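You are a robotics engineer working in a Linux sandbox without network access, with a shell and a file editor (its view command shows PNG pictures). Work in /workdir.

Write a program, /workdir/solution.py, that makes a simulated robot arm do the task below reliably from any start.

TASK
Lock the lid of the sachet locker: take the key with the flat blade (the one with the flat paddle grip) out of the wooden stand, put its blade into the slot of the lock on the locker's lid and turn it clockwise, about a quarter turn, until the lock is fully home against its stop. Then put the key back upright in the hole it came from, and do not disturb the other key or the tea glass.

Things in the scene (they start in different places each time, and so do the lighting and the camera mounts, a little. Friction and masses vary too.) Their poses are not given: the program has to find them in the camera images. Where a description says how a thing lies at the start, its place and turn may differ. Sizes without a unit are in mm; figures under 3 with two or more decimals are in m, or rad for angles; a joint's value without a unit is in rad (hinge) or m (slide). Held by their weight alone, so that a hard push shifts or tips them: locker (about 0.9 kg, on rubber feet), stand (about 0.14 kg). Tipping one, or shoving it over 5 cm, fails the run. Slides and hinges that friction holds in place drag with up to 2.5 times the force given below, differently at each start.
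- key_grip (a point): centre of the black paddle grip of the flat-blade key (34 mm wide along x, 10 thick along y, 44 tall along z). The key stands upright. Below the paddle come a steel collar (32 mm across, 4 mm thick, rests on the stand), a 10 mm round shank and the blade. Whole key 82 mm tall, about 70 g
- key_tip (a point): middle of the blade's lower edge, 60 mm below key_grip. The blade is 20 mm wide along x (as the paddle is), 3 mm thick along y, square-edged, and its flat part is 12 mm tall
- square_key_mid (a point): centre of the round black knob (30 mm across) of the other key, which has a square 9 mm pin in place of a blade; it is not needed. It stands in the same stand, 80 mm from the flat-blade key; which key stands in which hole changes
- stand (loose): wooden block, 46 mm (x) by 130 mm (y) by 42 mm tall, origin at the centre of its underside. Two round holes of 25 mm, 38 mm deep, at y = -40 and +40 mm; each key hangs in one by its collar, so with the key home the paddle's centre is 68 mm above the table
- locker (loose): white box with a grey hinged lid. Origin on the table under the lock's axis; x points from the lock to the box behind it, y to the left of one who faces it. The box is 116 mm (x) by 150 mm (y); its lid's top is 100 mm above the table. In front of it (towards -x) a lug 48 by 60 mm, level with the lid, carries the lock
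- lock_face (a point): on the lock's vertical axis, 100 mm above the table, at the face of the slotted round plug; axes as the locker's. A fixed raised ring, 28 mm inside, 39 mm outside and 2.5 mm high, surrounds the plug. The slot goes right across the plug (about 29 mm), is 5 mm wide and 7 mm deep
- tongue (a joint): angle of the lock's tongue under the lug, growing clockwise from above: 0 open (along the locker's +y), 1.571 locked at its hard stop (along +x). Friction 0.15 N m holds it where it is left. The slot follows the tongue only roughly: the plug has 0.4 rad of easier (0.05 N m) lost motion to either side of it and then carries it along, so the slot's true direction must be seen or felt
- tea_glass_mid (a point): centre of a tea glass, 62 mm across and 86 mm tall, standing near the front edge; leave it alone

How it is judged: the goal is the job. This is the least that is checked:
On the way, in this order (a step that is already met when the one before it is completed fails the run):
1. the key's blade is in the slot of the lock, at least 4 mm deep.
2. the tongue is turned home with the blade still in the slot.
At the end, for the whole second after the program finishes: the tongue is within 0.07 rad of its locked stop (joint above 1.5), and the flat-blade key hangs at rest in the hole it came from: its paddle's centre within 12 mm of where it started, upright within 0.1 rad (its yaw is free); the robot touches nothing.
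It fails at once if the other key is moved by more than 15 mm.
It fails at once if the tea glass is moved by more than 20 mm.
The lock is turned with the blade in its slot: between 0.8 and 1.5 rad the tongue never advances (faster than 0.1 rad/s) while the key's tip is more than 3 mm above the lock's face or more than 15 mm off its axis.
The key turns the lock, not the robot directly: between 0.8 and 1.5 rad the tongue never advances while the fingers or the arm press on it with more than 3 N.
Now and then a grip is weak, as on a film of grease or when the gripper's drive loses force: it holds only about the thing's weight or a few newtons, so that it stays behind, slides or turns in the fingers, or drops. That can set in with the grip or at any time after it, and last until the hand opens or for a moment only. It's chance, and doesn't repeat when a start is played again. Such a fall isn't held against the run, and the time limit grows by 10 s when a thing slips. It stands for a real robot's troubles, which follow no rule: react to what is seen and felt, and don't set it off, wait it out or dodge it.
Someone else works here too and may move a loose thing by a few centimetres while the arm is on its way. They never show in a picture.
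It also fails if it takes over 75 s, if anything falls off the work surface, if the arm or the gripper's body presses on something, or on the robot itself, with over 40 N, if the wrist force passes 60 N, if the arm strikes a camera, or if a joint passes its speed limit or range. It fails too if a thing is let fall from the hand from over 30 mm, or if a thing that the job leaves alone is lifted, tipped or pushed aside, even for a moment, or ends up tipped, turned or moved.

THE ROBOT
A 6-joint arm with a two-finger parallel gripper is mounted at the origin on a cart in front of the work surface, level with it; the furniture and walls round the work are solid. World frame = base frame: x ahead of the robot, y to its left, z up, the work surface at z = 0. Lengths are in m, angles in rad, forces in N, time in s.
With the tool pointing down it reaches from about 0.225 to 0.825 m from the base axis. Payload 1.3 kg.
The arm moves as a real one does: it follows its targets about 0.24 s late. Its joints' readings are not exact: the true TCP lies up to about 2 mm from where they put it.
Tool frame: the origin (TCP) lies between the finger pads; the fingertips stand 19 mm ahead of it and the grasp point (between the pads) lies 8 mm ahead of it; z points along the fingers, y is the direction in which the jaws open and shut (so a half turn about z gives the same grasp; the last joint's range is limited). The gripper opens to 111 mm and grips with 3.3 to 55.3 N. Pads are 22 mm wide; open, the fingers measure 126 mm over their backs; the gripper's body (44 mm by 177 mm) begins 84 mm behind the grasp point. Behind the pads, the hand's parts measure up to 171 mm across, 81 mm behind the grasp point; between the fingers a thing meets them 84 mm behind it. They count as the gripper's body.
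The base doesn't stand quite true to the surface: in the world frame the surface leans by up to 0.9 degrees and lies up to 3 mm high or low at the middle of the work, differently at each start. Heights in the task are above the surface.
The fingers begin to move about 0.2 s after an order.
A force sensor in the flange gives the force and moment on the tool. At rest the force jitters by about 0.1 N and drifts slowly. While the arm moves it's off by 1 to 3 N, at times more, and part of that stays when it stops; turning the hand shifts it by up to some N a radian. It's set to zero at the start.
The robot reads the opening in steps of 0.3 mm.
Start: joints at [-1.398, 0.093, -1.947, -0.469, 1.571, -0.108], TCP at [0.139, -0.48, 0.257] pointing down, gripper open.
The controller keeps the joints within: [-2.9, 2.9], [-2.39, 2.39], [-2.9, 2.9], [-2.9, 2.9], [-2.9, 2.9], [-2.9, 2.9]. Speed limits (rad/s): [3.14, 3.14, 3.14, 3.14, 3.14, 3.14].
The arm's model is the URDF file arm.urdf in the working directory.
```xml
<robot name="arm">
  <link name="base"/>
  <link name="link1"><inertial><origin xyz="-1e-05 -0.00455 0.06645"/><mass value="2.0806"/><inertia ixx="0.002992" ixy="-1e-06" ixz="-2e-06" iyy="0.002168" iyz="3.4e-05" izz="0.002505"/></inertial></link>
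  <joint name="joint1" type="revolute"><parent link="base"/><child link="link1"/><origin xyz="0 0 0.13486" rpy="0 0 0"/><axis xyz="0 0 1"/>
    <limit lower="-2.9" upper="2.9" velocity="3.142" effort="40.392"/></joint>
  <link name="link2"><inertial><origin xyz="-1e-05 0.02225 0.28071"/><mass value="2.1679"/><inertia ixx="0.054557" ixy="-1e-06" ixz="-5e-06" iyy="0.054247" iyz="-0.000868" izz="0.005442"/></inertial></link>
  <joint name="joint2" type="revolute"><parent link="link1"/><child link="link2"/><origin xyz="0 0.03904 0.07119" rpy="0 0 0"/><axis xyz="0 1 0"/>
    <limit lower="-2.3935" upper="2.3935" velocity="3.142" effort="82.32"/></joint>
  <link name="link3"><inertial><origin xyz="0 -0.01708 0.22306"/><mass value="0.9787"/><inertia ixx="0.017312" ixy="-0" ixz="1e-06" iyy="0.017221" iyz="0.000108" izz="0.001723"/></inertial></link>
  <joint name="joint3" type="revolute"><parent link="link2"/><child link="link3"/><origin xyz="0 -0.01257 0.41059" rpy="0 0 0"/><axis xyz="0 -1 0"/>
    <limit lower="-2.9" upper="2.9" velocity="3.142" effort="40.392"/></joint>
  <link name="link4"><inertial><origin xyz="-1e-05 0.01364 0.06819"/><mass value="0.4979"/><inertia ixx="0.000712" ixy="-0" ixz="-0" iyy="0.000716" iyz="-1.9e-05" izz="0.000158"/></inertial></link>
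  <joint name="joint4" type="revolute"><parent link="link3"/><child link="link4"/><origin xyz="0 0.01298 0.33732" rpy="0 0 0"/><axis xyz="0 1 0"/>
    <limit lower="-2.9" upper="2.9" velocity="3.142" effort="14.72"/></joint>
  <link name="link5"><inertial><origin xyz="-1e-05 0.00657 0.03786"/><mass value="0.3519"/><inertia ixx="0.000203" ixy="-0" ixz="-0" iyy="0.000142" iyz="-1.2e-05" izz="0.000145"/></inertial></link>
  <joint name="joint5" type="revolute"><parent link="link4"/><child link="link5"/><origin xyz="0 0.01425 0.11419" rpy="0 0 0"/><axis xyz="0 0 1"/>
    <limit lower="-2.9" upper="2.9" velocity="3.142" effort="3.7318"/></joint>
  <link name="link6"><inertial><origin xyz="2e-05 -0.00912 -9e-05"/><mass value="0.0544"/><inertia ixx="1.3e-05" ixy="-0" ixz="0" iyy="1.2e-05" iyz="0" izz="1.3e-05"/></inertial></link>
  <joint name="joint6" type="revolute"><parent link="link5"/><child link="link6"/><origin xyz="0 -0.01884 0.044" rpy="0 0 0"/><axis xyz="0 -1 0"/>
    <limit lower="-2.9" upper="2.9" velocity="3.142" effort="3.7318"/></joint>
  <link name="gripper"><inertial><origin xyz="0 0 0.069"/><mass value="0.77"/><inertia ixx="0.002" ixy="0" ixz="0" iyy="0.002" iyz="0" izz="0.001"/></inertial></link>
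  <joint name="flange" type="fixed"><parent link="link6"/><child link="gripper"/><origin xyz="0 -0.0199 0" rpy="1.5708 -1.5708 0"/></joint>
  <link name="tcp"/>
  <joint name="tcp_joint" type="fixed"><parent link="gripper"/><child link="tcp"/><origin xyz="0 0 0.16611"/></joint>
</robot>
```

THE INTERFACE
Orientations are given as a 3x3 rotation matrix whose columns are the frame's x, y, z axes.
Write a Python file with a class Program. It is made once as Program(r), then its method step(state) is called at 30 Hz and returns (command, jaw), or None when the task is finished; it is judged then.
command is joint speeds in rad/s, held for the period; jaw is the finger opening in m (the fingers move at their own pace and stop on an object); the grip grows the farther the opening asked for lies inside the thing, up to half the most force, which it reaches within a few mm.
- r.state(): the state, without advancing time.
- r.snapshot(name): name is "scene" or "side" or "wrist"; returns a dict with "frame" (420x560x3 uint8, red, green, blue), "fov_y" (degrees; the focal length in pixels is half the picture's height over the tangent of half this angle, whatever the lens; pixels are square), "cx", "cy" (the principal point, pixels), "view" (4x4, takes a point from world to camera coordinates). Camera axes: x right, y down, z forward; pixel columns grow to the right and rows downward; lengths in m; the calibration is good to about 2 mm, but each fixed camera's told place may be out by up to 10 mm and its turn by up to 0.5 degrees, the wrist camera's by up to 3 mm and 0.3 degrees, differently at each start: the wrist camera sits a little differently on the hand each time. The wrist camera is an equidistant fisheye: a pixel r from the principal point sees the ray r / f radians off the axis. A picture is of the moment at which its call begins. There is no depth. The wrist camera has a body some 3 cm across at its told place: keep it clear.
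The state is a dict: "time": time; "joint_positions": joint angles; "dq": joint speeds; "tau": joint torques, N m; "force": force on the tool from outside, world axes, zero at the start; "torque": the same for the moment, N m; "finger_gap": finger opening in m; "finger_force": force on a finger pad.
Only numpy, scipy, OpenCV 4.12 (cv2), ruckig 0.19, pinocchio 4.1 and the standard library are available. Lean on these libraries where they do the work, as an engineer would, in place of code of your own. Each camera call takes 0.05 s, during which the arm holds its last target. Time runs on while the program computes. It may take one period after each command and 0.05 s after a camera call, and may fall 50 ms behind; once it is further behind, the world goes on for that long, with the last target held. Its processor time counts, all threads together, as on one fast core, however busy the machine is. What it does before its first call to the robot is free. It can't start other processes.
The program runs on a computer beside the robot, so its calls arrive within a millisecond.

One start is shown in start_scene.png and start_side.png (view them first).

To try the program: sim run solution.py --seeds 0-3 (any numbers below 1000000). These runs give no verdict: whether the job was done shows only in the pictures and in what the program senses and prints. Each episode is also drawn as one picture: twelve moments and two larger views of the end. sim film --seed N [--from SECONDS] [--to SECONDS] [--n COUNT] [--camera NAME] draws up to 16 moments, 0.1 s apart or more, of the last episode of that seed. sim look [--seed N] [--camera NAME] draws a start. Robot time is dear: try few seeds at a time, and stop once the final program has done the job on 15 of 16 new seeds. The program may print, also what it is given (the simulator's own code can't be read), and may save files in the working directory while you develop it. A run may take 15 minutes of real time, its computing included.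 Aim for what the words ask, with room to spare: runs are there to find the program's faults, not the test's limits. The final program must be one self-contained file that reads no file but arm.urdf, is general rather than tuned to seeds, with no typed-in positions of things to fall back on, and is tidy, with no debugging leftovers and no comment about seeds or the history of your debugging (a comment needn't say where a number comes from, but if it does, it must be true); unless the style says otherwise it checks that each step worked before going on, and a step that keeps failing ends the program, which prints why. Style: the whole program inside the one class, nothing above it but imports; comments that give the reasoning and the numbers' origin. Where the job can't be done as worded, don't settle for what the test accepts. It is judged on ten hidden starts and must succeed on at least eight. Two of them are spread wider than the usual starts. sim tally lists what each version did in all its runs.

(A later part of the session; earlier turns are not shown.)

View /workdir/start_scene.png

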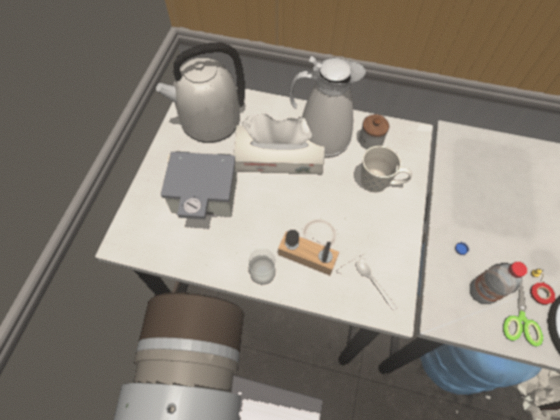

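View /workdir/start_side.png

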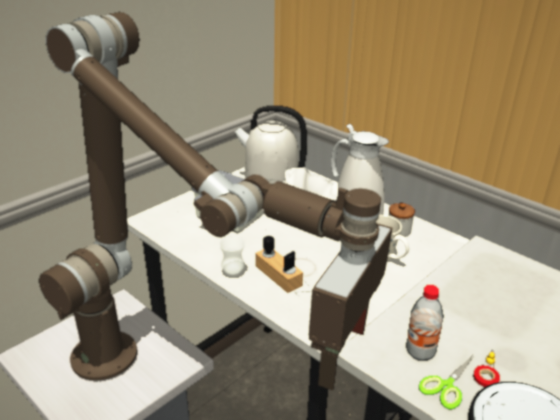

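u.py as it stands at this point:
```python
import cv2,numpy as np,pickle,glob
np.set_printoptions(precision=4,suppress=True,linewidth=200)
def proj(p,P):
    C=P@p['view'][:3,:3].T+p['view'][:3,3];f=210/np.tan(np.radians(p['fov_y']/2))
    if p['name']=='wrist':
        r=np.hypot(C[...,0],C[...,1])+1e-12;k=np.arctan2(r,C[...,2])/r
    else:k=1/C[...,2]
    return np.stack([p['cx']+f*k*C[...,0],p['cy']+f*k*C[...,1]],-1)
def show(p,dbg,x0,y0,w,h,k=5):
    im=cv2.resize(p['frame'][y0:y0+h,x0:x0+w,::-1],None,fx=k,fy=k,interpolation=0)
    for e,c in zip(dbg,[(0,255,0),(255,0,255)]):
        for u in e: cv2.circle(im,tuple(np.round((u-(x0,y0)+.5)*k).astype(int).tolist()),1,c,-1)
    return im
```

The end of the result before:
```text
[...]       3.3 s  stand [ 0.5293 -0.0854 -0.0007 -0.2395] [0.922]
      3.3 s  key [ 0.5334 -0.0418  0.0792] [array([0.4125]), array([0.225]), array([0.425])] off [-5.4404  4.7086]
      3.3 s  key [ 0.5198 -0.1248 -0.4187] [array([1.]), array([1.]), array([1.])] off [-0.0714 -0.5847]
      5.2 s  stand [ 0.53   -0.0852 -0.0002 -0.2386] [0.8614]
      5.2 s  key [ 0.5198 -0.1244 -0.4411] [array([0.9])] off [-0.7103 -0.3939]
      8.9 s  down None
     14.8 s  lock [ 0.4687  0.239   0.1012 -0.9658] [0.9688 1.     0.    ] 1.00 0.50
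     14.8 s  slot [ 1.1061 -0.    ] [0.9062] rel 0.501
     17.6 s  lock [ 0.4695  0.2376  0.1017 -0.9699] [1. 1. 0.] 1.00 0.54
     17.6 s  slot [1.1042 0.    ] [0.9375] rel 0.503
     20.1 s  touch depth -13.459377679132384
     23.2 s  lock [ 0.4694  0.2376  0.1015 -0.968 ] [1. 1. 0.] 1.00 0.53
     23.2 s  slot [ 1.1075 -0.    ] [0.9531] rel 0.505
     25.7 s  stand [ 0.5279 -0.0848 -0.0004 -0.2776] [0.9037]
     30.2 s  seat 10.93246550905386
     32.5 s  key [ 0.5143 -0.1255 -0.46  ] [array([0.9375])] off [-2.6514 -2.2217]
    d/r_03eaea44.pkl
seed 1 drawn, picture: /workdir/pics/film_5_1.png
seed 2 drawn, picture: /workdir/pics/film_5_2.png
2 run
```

```bash
cd /workdir; cat > lg.py <<'E'
from u import *
import sys
P,L=pickle.load(open(sys.argv[1],'rb'));a,b=float(sys.argv[2]),float(sys.argv[3]);k=int(sys.argv[4]) if len(sys.argv)>4 else 1
np.set_printoptions(precision=2,floatmode='fixed',sign=' ')
for st,ref,h,j in [l for l in L if a<=l[0]['time']<=b][::k]:
    print('%5.2f'%st['time'],'ref z %.1f yaw %.3f'%(ref[2]*1e3,ref[3]),h[:3]*1e3,'%.3f'%h[3],'F',st['force'],'M',st['torque']*1e2,'gap %.1f ff %.1f'%(st['finger_gap']*1e3,st['finger_force']))
E
python3 lg.py d/r_04136268.pkl 6.5 12 3; python3 lg.py d/r_04136268.pkl 18.5 20.2; python3 lg.py d/r_04136268.pkl 27.5 30 2
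cat > pv.py <<'E'
from u import *
import sys
P,L=pickle.load(open(sys.argv[1],'rb'));idx=eval(sys.argv[2]) if len(sys.argv)>2 else range(len(P))
ims=[]
for i in idx:
    p=P[i];f=p['frame'][...,::-1]
    im=cv2.resize(f[150:360,130:410] if p['fisheye'] else f,(448,336),interpolation=cv2.INTER_CUBIC);im=((im/255.)**.7*255).astype('u1')
    cv2.putText(im,'%d %.1f'%(i,p['t']),(3,18),0,.6,(0,0,255),2);ims.append(im)
while len(ims)%4:ims.append(ims[0]*0)
cv2.imwrite('m.png',np.vstack([np.hstack(ims[i:i+4]) for i in range(0,len(ims),4)]))
E
python3 pv.py d/r_04136268.pkl
```

View /workdir/m.png

```text
 6.50 ref z 118.5 yaw 0.186 [ 548.65    4.84  126.68] 0.191 F [ 0.31  4.93  0.16] M [ 3.81  1.85  8.56] gap 45.1 ff 0.0
 6.60 ref z 118.5 yaw 0.186 [ 548.67    4.84  126.69] 0.191 F [ 0.48  5.13  0.09] M [ 3.57  2.55  9.28] gap 45.1 ff 0.0
 6.70 ref z 117.1 yaw 0.186 [ 548.68    4.85  126.69] 0.191 F [ 0.32  4.95  0.16] M [ 2.79  2.38  8.31] gap 45.1 ff 0.0
 6.80 ref z 111.7 yaw 0.186 [ 548.77    4.85  126.60] 0.191 F [ 0.25  5.21 -0.24] M [ 2.25  1.65  8.98] gap 45.1 ff 0.0
 6.90 ref z 105.7 yaw 0.186 [ 549.57    4.76  125.73] 0.191 F [ 0.56  4.95  0.09] M [ 3.99  2.68  8.88] gap 45.1 ff 0.0
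 7.00 ref z 99.7 yaw 0.186 [ 551.01    4.62  123.31] 0.191 F [ 0.66  4.83  0.47] M [ 3.33  1.51  8.96] gap 45.1 ff 0.0
 7.10 ref z 93.7 yaw 0.186 [ 552.12    4.49  119.45] 0.191 F [ 0.42  5.15  1.01] M [ 3.00  1.02  8.38] gap 45.1 ff 0.0
 7.20 ref z 87.7 yaw 0.186 [ 550.89    4.61  112.72] 0.191 F [ 0.16  5.12 -0.05] M [ 3.26  2.22  7.79] gap 45.1 ff 0.0
 7.30 ref z 81.7 yaw 0.186 [ 550.24    4.68  106.38] 0.191 F [ 0.64  4.11 -0.14] M [ 3.02  1.70  8.54] gap 45.1 ff 0.0
 7.40 ref z 75.7 yaw 0.186 [ 549.79    4.72  100.06] 0.191 F [ 0.76  4.44  0.41] M [ 3.76  1.31  8.67] gap 45.1 ff 0.0
 7.50 ref z 71.0 yaw 0.186 [ 549.59    4.73   93.92] 0.191 F [ 0.80  4.70  1.21] M [ 4.07  0.97  8.74] gap 45.1 ff 0.0
 7.60 ref z 70.5 yaw 0.186 [ 549.41    4.75   87.92] 0.191 F [ 0.85  5.02  0.05] M [ 3.06  1.92  8.74] gap 45.1 ff 0.0
 7.70 ref z 70.5 yaw 0.186 [ 549.19    4.77   83.28] 0.191 F [ 0.81  4.57  0.43] M [ 3.07  2.47  8.21] gap 45.1 ff 0.0
 7.80 ref z 70.5 yaw 0.186 [ 549.29    4.75   80.92] 0.191 F [ 0.58  4.78  1.12] M [ 3.76  1.52  8.84] gap 45.1 ff 0.0
 7.90 ref z 70.5 yaw 0.186 [ 549.34    4.75   79.80] 0.191 F [ 0.82  4.83  0.43] M [ 4.55  1.32  8.59] gap 45.1 ff 0.0
 8.00 ref z 70.5 yaw 0.186 [ 549.37    4.75   79.28] 0.191 F [ 0.93  4.91  0.76] M [ 2.41  1.56  7.94] gap 45.1 ff 0.0
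 8.10 ref z 70.5 yaw 0.186 [ 549.35    4.76   79.02] 0.191 F [ 0.86  4.78  0.74] M [ 2.68  0.98  8.59] gap 45.1 ff 0.0
 8.20 ref z 70.5 yaw 0.186 [ 549.33    4.75   78.87] 0.191 F [ 1.11  5.06  0.48] M [ 3.28  0.98  9.00] gap 45.1 ff 0.0
 8.30 ref z 70.5 yaw 0.186 [ 549.31    4.76   78.79] 0.191 F [ 0.88  4.86  0.75] M [ 2.84  1.80  8.50] gap 45.1 ff 0.0
 8.40 ref z 70.5 yaw 0.186 [ 549.29    4.80   78.74] 0.191 F [ 1.10  4.88  0.71] M [ 3.49  1.48  7.57] gap 45.1 ff 0.0
 8.50 ref z 70.5 yaw 0.186 [ 549.28    4.80   78.71] 0.191 F [ 1.17  4.94  0.66] M [ 3.55  1.11  8.78] gap 45.1 ff 0.0
 8.60 ref z 70.5 yaw 0.186 [ 549.27    4.81   78.70] 0.191 F [ 0.77  5.09  0.50] M [ 4.08  1.01  7.98] gap 45.1 ff 0.0
 8.70 ref z 70.5 yaw 0.186 [ 549.27    4.80   78.68] 0.191 F [ 0.75  4.96  0.62] M [ 3.68  2.11  8.41] gap 45.1 ff 0.0
 8.80 ref z 70.5 yaw 0.186 [ 549.27    4.80   78.68] 0.191 F [ 0.71  4.91  0.43] M [ 3.16  0.72  8.90] gap 45.1 ff 0.0
 8.90 ref z 70.5 yaw 0.186 [ 549.27    4.80   78.68] 0.191 F [ 0.91  4.99  0.85] M [ 2.60 -0.32  7.46] gap 45.1 ff 0.0
 9.00 ref z 70.5 yaw 0.186 [ 549.27    4.80   78.68] 0.191 F [ 0.87  4.84  0.79] M [ 2.76  0.73  8.61] gap 45.1 ff 0.0
 9.15 ref z 70.5 yaw 0.186 [ 549.27    4.80   78.68] 0.191 F [ 0.99  4.99  0.67] M [ 3.02  0.51  8.00] gap 45.1 ff 0.0
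 9.25 ref z 70.5 yaw 0.186 [ 549.27    4.80   78.68] 0.191 F [ 1.01  5.06  0.62] M [ 3.09  0.41  7.76] gap 45.1 ff 0.0
 9.35 ref z 70.5 yaw 0.186 [ 549.27    4.80   78.68] 0.191 F [ 0.80  4.84  0.62] M [ 4.40  1.47  8.02] gap 39.7 ff 0.0
 9.45 ref z 70.5 yaw 0.186 [ 549.27    4.79   78.68] 0.191 F [ 0.76  4.86  0.77] M [ 4.75  0.40  7.47] gap 25.1 ff 0.0
 9.55 ref z 70.5 yaw 0.186 [ 549.24    3.99   78.73] 0.190 F [-1.02  4.72  4.23] M [  7.99  28.75   8.23] gap 9.8 ff 22.7
 9.70 ref z 70.9 yaw 0.186 [ 549.28    3.96   78.77] 0.190 F [ 0.92  5.07  0.65] M [ 4.57  1.69  8.37] gap 9.8 ff 27.6
 9.80 ref z 76.2 yaw 0.186 [ 549.28    3.96   78.76] 0.190 F [ 0.63  4.96  1.03] M [ 4.53  1.30  8.02] gap 9.8 ff 27.6
 9.90 ref z 85.9 yaw 0.186 [ 549.28    3.96   78.76] 0.190 F [ 0.71  4.83  0.94] M [ 1.57  0.80  8.99] gap 9.8 ff 27.6
10.00 ref z 95.9 yaw 0.186 [ 547.15    4.38   78.83] 0.190 F [ 2.01  5.47 -1.38] M [  3.05 -17.49   9.51] gap 9.8 ff 27.6
10.10 ref z 105.9 yaw 0.186 [ 544.84    4.36   83.63] 0.190 F [ 1.64  4.81 -1.24] M [ 1.80  0.33  8.62] gap 9.8 ff 27.6
10.20 ref z 115.9 yaw 0.186 [ 545.95    4.52   94.08] 0.190 F [ 0.98  5.13  0.32] M [ 2.19  3.88  8.69] gap 9.8 ff 27.6
10.30 ref z 125.9 yaw 0.186 [ 547.37    4.84  105.63] 0.191 F [ 2.41  4.04 -0.48] M [ 4.48  2.04  9.05] gap 9.8 ff 27.6
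10.40 ref z 135.5 yaw 0.186 [ 548.01    4.90  116.57] 0.191 F [ 1.30  4.86 -0.95] M [ 2.67  2.06  9.82] gap 9.8 ff 27.6
10.50 ref z 139.8 yaw 0.186 [ 548.33    4.94  127.09] 0.191 F [ 1.58  4.79 -0.97] M [ 3.82  2.30  8.91] gap 9.8 ff 27.6
10.60 ref z 140.0 yaw 0.186 [ 548.68    4.93  136.59] 0.191 F [ 2.02  4.93 -0.64] M [ 3.64  2.22  9.00] gap 9.8 ff 27.6
10.70 ref z 143.1 yaw 0.186 [ 548.70    4.94  142.69] 0.191 F [ 0.72  4.72  0.03] M [ 2.94  1.44  8.44] gap 9.8 ff 27.6
10.80 ref z 154.4 yaw 0.186 [ 548.21    4.98  145.71] 0.191 F [ 0.49  5.35 -0.80] M [ 3.70  1.44  7.47] gap 9.8 ff 27.6
10.90 ref z 170.8 yaw 0.186 [ 547.70    5.02  149.73] 0.191 F [ 0.90  5.23 -0.57] M [ 3.74  2.52  8.25] gap 9.8 ff 27.6
11.00 ref z 184.3 yaw 0.186 [ 547.80    5.02  158.53] 0.191 F [ 0.77  3.94 -0.78] M [ 3.81  2.64  9.11] gap 9.8 ff 27.6
11.10 ref z 189.7 yaw 0.186 [ 548.27    4.99  171.14] 0.191 F [ 0.35  4.74 -0.21] M [ 3.04  3.88  8.13] gap 9.8 ff 27.6
11.20 ref z 190.0 yaw 0.186 [ 548.60    4.96  183.28] 0.191 F [ 0.49  5.09  0.27] M [ 2.04  1.64  7.40] gap 9.8 ff 27.6
11.30 ref z 190.0 yaw 0.186 [ 548.45    4.98  191.17] 0.191 F [ 0.51  5.43 -0.18] M [ 3.91  2.24  8.45] gap 9.8 ff 27.6
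11.40 ref z 190.0 yaw 0.186 [ 547.94    5.03  194.71] 0.191 F [ 1.20  4.83 -0.80] M [ 3.47  1.78  9.22] gap 9.8 ff 27.6
11.50 ref z 190.0 yaw 0.186 [ 547.70    5.04  196.33] 0.191 F [ 0.91  4.74 -0.68] M [ 2.82  1.61  9.04] gap 9.8 ff 27.6
11.60 ref z 190.0 yaw 0.186 [ 547.65    5.05  197.15] 0.191 F [ 0.74  5.06 -0.64] M [ 3.43  2.56  9.21] gap 9.8 ff 27.6
11.70 ref z 190.0 yaw 0.186 [ 547.67    5.04  197.59] 0.191 F [ 0.73  4.67 -0.86] M [ 3.43  3.16  8.07] gap 9.8 ff 27.6
11.80 ref z 190.0 yaw 0.186 [ 547.71    5.04  197.86] 0.191 F [ 0.83  4.79 -0.85] M [ 3.68  2.96  8.09] gap 9.8 ff 27.6
11.90 ref z 190.0 yaw 0.186 [ 547.75    5.03  198.02] 0.191 F [ 0.79  4.92 -0.66] M [ 3.34  2.59  7.95] gap 9.8 ff 27.6
12.00 ref z 190.0 yaw 0.186 [ 547.77    5.03  198.12] 0.191 F [ 1.08  4.39 -0.98] M [ 3.49  2.45  8.76] gap 9.8 ff 27.6
18.57 ref z 169.4 yaw 1.777 [ 449.59  258.03  177.64] 1.783 F [-4.47  5.64 -0.09] M [ 4.54  4.44  7.86] gap 9.8 ff 27.6
18.60 ref z 169.0 yaw 1.777 [ 449.61  257.99  177.64] 1.783 F [-4.40  5.70 -0.39] M [ 3.29  5.14  7.52] gap 9.8 ff 27.6
18.63 ref z 168.6 yaw 1.777 [ 449.62  257.99  177.64] 1.783 F [-4.06  5.83 -0.37] M [ 3.51  4.41  7.71] gap 9.8 ff 27.6
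18.67 ref z 168.2 yaw 1.777 [ 449.61  258.01  177.62] 1.783 F [-4.17  5.55 -0.47] M [ 2.86  4.40  8.29] gap 9.8 ff 27.6
18.70 ref z 167.8 yaw 1.777 [ 449.66  258.02  177.58] 1.783 F [-4.08  5.69 -0.24] M [ 3.95  4.93  7.37] gap 9.8 ff 27.6
18.73 ref z 167.4 yaw 1.777 [ 449.79  258.04  177.56] 1.783 F [-4.11  5.23 -0.36] M [ 2.69  5.34  7.49] gap 9.8 ff 27.6
18.77 ref z 167.0 yaw 1.777 [ 449.90  258.08  177.52] 1.783 F [-4.05  5.96 -0.26] M [ 3.57  5.16  8.03] gap 9.8 ff 27.6
18.80 ref z 166.6 yaw 1.777 [ 450.00  258.15  177.41] 1.783 F [-4.07  5.65 -0.51] M [ 3.12  5.23  7.47] gap 9.8 ff 27.6
18.83 ref z 166.2 yaw 1.777 [ 450.12  258.19  177.28] 1.783 F [-4.46  5.90 -0.32] M [ 3.60  6.54  8.02] gap 9.8 ff 27.6
18.87 ref z 165.8 yaw 1.777 [ 450.28  258.24  177.14] 1.783 F [-4.05  5.51 -0.09] M [ 3.79  5.22  8.62] gap 9.8 ff 27.6
18.90 ref z 165.4 yaw 1.777 [ 450.45  258.32  177.01] 1.783 F [-4.10  5.43 -0.08] M [ 2.65  4.90  7.74] gap 9.8 ff 27.6
18.93 ref z 165.0 yaw 1.777 [ 450.65  258.38  176.87] 1.783 F [-4.23  5.58 -0.06] M [ 5.39  5.37  7.73] gap 9.8 ff 27.6
18.97 ref z 164.6 yaw 1.777 [ 450.94  258.26  176.71] 1.782 F [-4.14  5.60 -0.47] M [ 2.55  4.58  8.02] gap 9.8 ff 27.6
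19.00 ref z 164.2 yaw 1.777 [ 451.22  258.19  176.54] 1.782 F [-4.17  5.70 -0.59] M [ 2.57  5.42  8.75] gap 9.8 ff 27.6
19.03 ref z 163.8 yaw 1.777 [ 451.45  258.22  176.38] 1.782 F [-4.47  5.52 -0.26] M [ 2.87  5.68  7.94] gap 9.8 ff 27.6
19.07 ref z 163.4 yaw 1.777 [ 451.70  258.24  176.21] 1.782 F [-4.33  5.48 -0.57] M [ 2.87  5.67  6.85] gap 9.8 ff 27.6
19.10 ref z 163.0 yaw 1.777 [ 451.95  258.26  176.04] 1.781 F [-4.17  5.95 -0.61] M [ 3.30  5.02  6.94] gap 9.8 ff 27.6
19.13 ref z 162.6 yaw 1.777 [ 452.21  258.24  175.87] 1.781 F [-4.22  5.42 -0.52] M [ 3.45  5.15  7.37] gap 9.8 ff 27.6
19.17 ref z 162.2 yaw 1.777 [ 452.44  258.27  175.68] 1.781 F [-4.36  5.43 -0.11] M [ 3.79  2.60  8.18] gap 9.8 ff 27.6
19.20 ref z 161.8 yaw 1.777 [ 452.44  258.20  175.30] 1.781 F [-4.31  5.66  0.02] M [ 4.10  3.84  8.32] gap 9.8 ff 27.6
19.23 ref z 161.4 yaw 1.777 [ 452.19  258.08  174.63] 1.781 F [-3.57  5.45 -0.32] M [ 4.81  5.65  7.47] gap 9.8 ff 27.6
19.27 ref z 161.0 yaw 1.777 [ 451.85  257.90  173.81] 1.781 F [-3.76  5.56 -0.73] M [ 2.92  4.56  6.59] gap 9.8 ff 27.6
19.30 ref z 160.6 yaw 1.777 [ 451.54  257.75  173.06] 1.781 F [-4.06  5.73 -0.96] M [ 2.80  4.85  8.31] gap 9.8 ff 27.6
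19.33 ref z 160.2 yaw 1.777 [ 451.33  257.65  172.42] 1.781 F [-4.14  5.71 -0.33] M [ 3.17  4.72  6.74] gap 9.8 ff 27.6
19.37 ref z 159.8 yaw 1.777 [ 451.42  257.70  172.23] 1.781 F [-4.19  5.46  0.91] M [  2.12  10.56   6.66] gap 9.8 ff 27.6
19.40 ref z 159.4 yaw 1.777 [ 451.66  257.80  172.24] 1.781 F [-3.74  5.57  1.17] M [ 2.75  7.53  6.77] gap 9.8 ff 27.6
19.43 ref z 159.0 yaw 1.777 [ 451.80  257.86  172.12] 1.781 F [-4.47  5.65  2.71] M [-0.27 14.67  8.00] gap 9.8 ff 27.6
19.47 ref z 172.1 yaw 1.777 [ 451.99  257.95  172.09] 1.781 F [-4.71  5.31  3.45] M [  0.30  14.81   7.70] gap 9.8 ff 27.6
19.50 ref z 172.1 yaw 1.777 [ 452.14  258.03  172.02] 1.781 F [-4.97  5.55  4.85] M [-3.35 21.43  7.92] gap 9.8 ff 27.6
19.53 ref z 172.4 yaw 1.777 [ 452.23  258.07  171.97] 1.781 F [-4.69  5.27  5.22] M [-2.39 21.55  7.38] gap 9.8 ff 27.6
19.57 ref z 172.8 yaw 1.777 [ 452.21  258.06  172.00] 1.781 F [-4.75  5.38  4.81] M [-0.78 16.92  7.05] gap 9.8 ff 27.6
19.60 ref z 173.1 yaw 1.777 [ 452.13  258.03  171.98] 1.781 F [-3.59  5.99  5.42] M [ 11.70 -13.66   7.34] gap 9.8 ff 27.6
19.63 ref z 173.1 yaw 1.777 [ 451.69  257.87  171.90] 1.781 F [-3.23  6.28  6.41] M [ 20.88 -20.07   7.71] gap 9.8 ff 27.6
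19.67 ref z 173.1 yaw 1.777 [ 450.72  257.50  171.86] 1.781 F [-4.63  5.99  5.74] M [ 15.82 -10.47   8.11] gap 9.8 ff 27.6
19.70 ref z 173.1 yaw 1.777 [ 449.95  257.26  171.88] 1.781 F [-4.33  5.78  5.19] M [12.95 -9.19  8.32] gap 9.8 ff 27.6
19.73 ref z 173.1 yaw 1.777 [ 449.37  256.84  171.97] 1.781 F [-3.81  5.98  3.39] M [13.37 -6.24  7.50] gap 9.8 ff 27.6
19.77 ref z 173.1 yaw 1.777 [ 448.37  256.19  171.50] 1.781 F [-2.93  5.38  0.16] M [ 4.65  1.25  7.54] gap 9.8 ff 27.6
19.80 ref z 173.1 yaw 1.777 [ 447.13  255.43  170.33] 1.781 F [-2.27  5.87 -2.04] M [ 24.08 -44.95   7.76] gap 9.8 ff 27.7
19.83 ref z 173.1 yaw 1.777 [ 447.45  255.35  170.84] 1.781 F [-1.48  6.68 -1.06] M [ 21.07 -35.86   7.23] gap 9.8 ff 27.6
19.87 ref z 173.1 yaw 1.777 [ 447.47  255.36  172.03] 1.780 F [-3.54  5.78 -0.43] M [ 7.27 -4.53  7.50] gap 9.8 ff 27.6
19.90 ref z 173.1 yaw 1.777 [ 447.57  255.41  173.01] 1.780 F [-4.04  6.09 -0.56] M [ 3.27  2.49  7.08] gap 9.8 ff 27.6
19.93 ref z 173.1 yaw 1.777 [ 447.60  255.56  173.77] 1.781 F [-4.22  5.81 -0.76] M [ 4.21  4.40  7.57] gap 9.8 ff 27.6
19.97 ref z 173.1 yaw 1.777 [ 447.71  255.74  174.61] 1.781 F [-4.05  6.25 -0.59] M [ 3.22  5.20  7.84] gap 9.8 ff 27.6
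20.00 ref z 173.1 yaw 1.777 [ 448.03  255.96  175.58] 1.781 F [-4.29  6.03 -0.73] M [ 3.41  4.18  7.36] gap 9.8 ff 27.6
20.03 ref z 173.1 yaw 1.777 [ 448.41  256.13  176.54] 1.781 F [-4.55  5.91 -0.57] M [ 4.17  3.47  7.56] gap 9.8 ff 27.6
20.07 ref z 173.1 yaw 1.777 [ 448.75  256.27  177.39] 1.781 F [-4.98  5.69 -0.32] M [ 4.15  3.71  7.79] gap 9.8 ff 27.6
20.10 ref z 173.1 yaw 1.777 [ 449.01  256.37  178.06] 1.781 F [-4.39  6.23 -1.16] M [ 4.11  3.87  7.00] gap 9.8 ff 27.6
20.13 ref z 173.1 yaw 1.777 [ 449.19  256.46  178.59] 1.781 F [-4.46  6.16 -0.41] M [ 3.67  4.49  7.57] gap 9.8 ff 27.6
20.17 ref z 173.1 yaw 1.777 [ 449.33  256.54  179.02] 1.781 F [-4.23  6.22 -0.62] M [ 4.08  4.33  7.88] gap 9.8 ff 27.6
20.20 ref z 173.1 yaw 1.777 [ 449.47  256.58  179.38] 1.781 F [-4.24  6.40 -0.21] M [ 2.49  4.36  7.76] gap 9.8 ff 27.6
27.50 ref z 101.2 yaw 0.186 [ 544.43    5.25  119.67] 0.191 F [ 0.56  4.66  0.11] M [ 3.74  1.92  7.70] gap 9.8 ff 27.6
27.57 ref z 98.5 yaw 0.186 [ 544.47    5.24  117.07] 0.191 F [ 0.67  4.95 -0.19] M [ 3.51  1.06  7.99] gap 9.8 ff 27.6
27.63 ref z 95.8 yaw 0.186 [ 544.51    5.24  114.46] 0.191 F [ 1.07  4.79 -0.51] M [ 3.41  1.33  7.59] gap 9.8 ff 27.6
27.70 ref z 93.2 yaw 0.186 [ 544.55    5.23  111.83] 0.191 F [ 1.16  4.77  0.02] M [ 2.81  1.84  8.29] gap 9.8 ff 27.6
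27.77 ref z 90.5 yaw 0.186 [ 544.59    5.23  109.18] 0.191 F [ 0.53  4.95 -0.30] M [ 3.21  2.68  8.19] gap 9.8 ff 27.6
27.83 ref z 87.8 yaw 0.186 [ 544.63    5.23  106.54] 0.191 F [ 0.96  4.98  0.12] M [ 2.97  2.19  8.23] gap 9.8 ff 27.6
27.90 ref z 85.2 yaw 0.186 [ 544.66    5.22  103.88] 0.191 F [ 0.96  4.80 -0.55] M [ 2.73  2.08  8.86] gap 9.8 ff 27.6
27.97 ref z 82.5 yaw 0.186 [ 544.70    5.22  101.22] 0.191 F [ 0.73  5.07 -0.22] M [ 3.65  2.18  8.13] gap 9.8 ff 27.6
28.03 ref z 79.8 yaw 0.186 [ 544.73    5.22   98.56] 0.191 F [ 1.18  5.21 -0.15] M [ 4.46  2.70  8.26] gap 9.8 ff 27.6
28.10 ref z 77.4 yaw 0.186 [ 544.77    5.21   95.89] 0.191 F [ 1.45  5.30  0.09] M [ 4.13  1.66  8.04] gap 9.8 ff 27.6
28.17 ref z 76.5 yaw 0.186 [ 544.80    5.21   93.23] 0.191 F [ 0.85  5.38 -0.35] M [ 3.01  1.10  7.74] gap 9.8 ff 27.6
28.23 ref z 76.5 yaw 0.186 [ 544.78    5.21   90.62] 0.191 F [ 1.27  4.68 -0.37] M [ 3.28  0.78  8.52] gap 9.8 ff 27.6
28.30 ref z 76.5 yaw 0.186 [ 544.69    5.22   88.39] 0.191 F [ 1.11  4.72 -0.60] M [ 3.50  1.48  8.17] gap 9.8 ff 27.6
28.37 ref z 76.5 yaw 0.186 [ 544.72    5.22   86.93] 0.191 F [ 1.15  4.42 -0.39] M [ 3.17  1.57  8.96] gap 9.8 ff 27.6
28.43 ref z 76.5 yaw 0.186 [ 544.81    5.21   86.06] 0.191 F [ 0.67  4.41 -0.56] M [ 2.90  2.62  7.49] gap 9.8 ff 27.6
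28.50 ref z 76.5 yaw 0.186 [ 544.85    5.20   85.53] 0.191 F [ 1.18  4.79  0.02] M [ 2.68  1.84  7.92] gap 9.8 ff 27.6
28.57 ref z 76.5 yaw 0.186 [ 544.88    5.20   85.21] 0.191 F [ 0.76  4.52 -0.36] M [ 3.70  1.69  7.78] gap 9.8 ff 27.6
28.63 ref z 76.4 yaw 0.186 [ 544.89    5.20   85.01] 0.191 F [ 0.77  4.77 -0.29] M [ 4.27  1.90  7.22] gap 9.8 ff 27.6
28.70 ref z 75.7 yaw 0.186 [ 544.89    5.20   84.89] 0.191 F [ 0.87  4.66 -0.52] M [ 3.38  1.35  8.95] gap 9.8 ff 27.6
28.77 ref z 74.9 yaw 0.186 [ 544.91    5.21   84.80] 0.191 F [ 1.07  4.83 -0.12] M [ 3.09  1.30  8.25] gap 9.8 ff 27.6
28.83 ref z 74.1 yaw 0.186 [ 544.94    5.20   84.58] 0.191 F [ 0.92  4.97 -0.34] M [ 2.88  0.95  7.33] gap 9.8 ff 27.6
28.90 ref z 73.3 yaw 0.186 [ 544.91    5.20   84.13] 0.191 F [ 0.97  5.05 -0.27] M [ 3.88  1.50  7.94] gap 9.8 ff 27.6
28.97 ref z 72.5 yaw 0.186 [ 544.89    5.20   83.54] 0.191 F [ 0.97  4.80 -0.42] M [ 3.29  1.35  8.87] gap 9.8 ff 27.6
29.03 ref z 71.7 yaw 0.186 [ 544.88    5.21   82.86] 0.191 F [ 1.23  4.94  0.14] M [ 3.58  1.34  9.04] gap 9.8 ff 27.6
29.10 ref z 70.9 yaw 0.186 [ 544.87    5.20   82.13] 0.191 F [ 1.04  5.17 -0.60] M [ 3.55  1.93  8.57] gap 9.8 ff 27.6
29.17 ref z 70.1 yaw 0.186 [ 544.88    5.20   81.37] 0.191 F [ 0.96  5.31 -0.17] M [ 3.41  1.47  9.86] gap 9.8 ff 27.6
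29.23 ref z 69.3 yaw 0.186 [ 544.89    5.20   80.61] 0.191 F [ 0.74  4.89 -0.47] M [ 2.80  2.31  8.06] gap 9.8 ff 27.6
29.30 ref z 68.5 yaw 0.186 [ 544.89    5.20   79.82] 0.191 F [ 0.54  4.93 -0.38] M [ 3.64  2.29  9.14] gap 9.8 ff 27.6
29.37 ref z 67.7 yaw 0.186 [ 544.90    5.20   79.03] 0.191 F [ 0.66  5.31 -0.17] M [ 3.40  1.87  9.77] gap 9.8 ff 27.6
29.43 ref z 66.9 yaw 0.186 [ 545.35    5.18   78.77] 0.191 F [ 0.44  5.08  2.01] M [  5.26  15.27   8.14] gap 9.8 ff 27.6
29.50 ref z 66.1 yaw 0.186 [ 545.98    5.19   78.77] 0.191 F [ 0.12  5.26  3.05] M [  5.89  20.06   7.75] gap 9.8 ff 27.6
29.57 ref z 78.8 yaw 0.186 [ 546.60    5.20   78.75] 0.191 F [ 0.19  5.00  5.45] M [  7.85  30.26   8.50] gap 9.8 ff 27.6
29.63 ref z 78.8 yaw 0.186 [ 546.80    5.22   78.76] 0.191 F [ 0.57  4.76  5.47] M [  6.24  15.86   8.53] gap 9.8 ff 27.6
29.70 ref z 78.8 yaw 0.186 [ 546.54    5.20   78.75] 0.190 F [ 2.90  4.87  4.47] M [  2.25 -22.33   8.46] gap 9.8 ff 27.6
29.77 ref z 78.8 yaw 0.186 [ 544.60    5.30   78.73] 0.191 F [ 0.94  4.86  2.82] M [  2.89 -13.23   8.96] gap 9.8 ff 27.6
29.83 ref z 78.8 yaw 0.186 [ 542.07    5.59   77.76] 0.191 F [ 0.37  5.01 -0.71] M [ 4.16  6.75  9.15] gap 15.3 ff 0.0
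29.90 ref z 78.8 yaw 0.186 [ 542.48    5.31   79.82] 0.190 F [ 1.23  4.77  0.14] M [ 2.94  0.54  8.32] gap 24.4 ff 0.0
29.97 ref z 78.8 yaw 0.186 [ 542.28    5.38   81.27] 0.191 F [ 1.18  5.28  0.42] M [ 4.11  1.80  8.65] gap 34.6 ff 0.0
```

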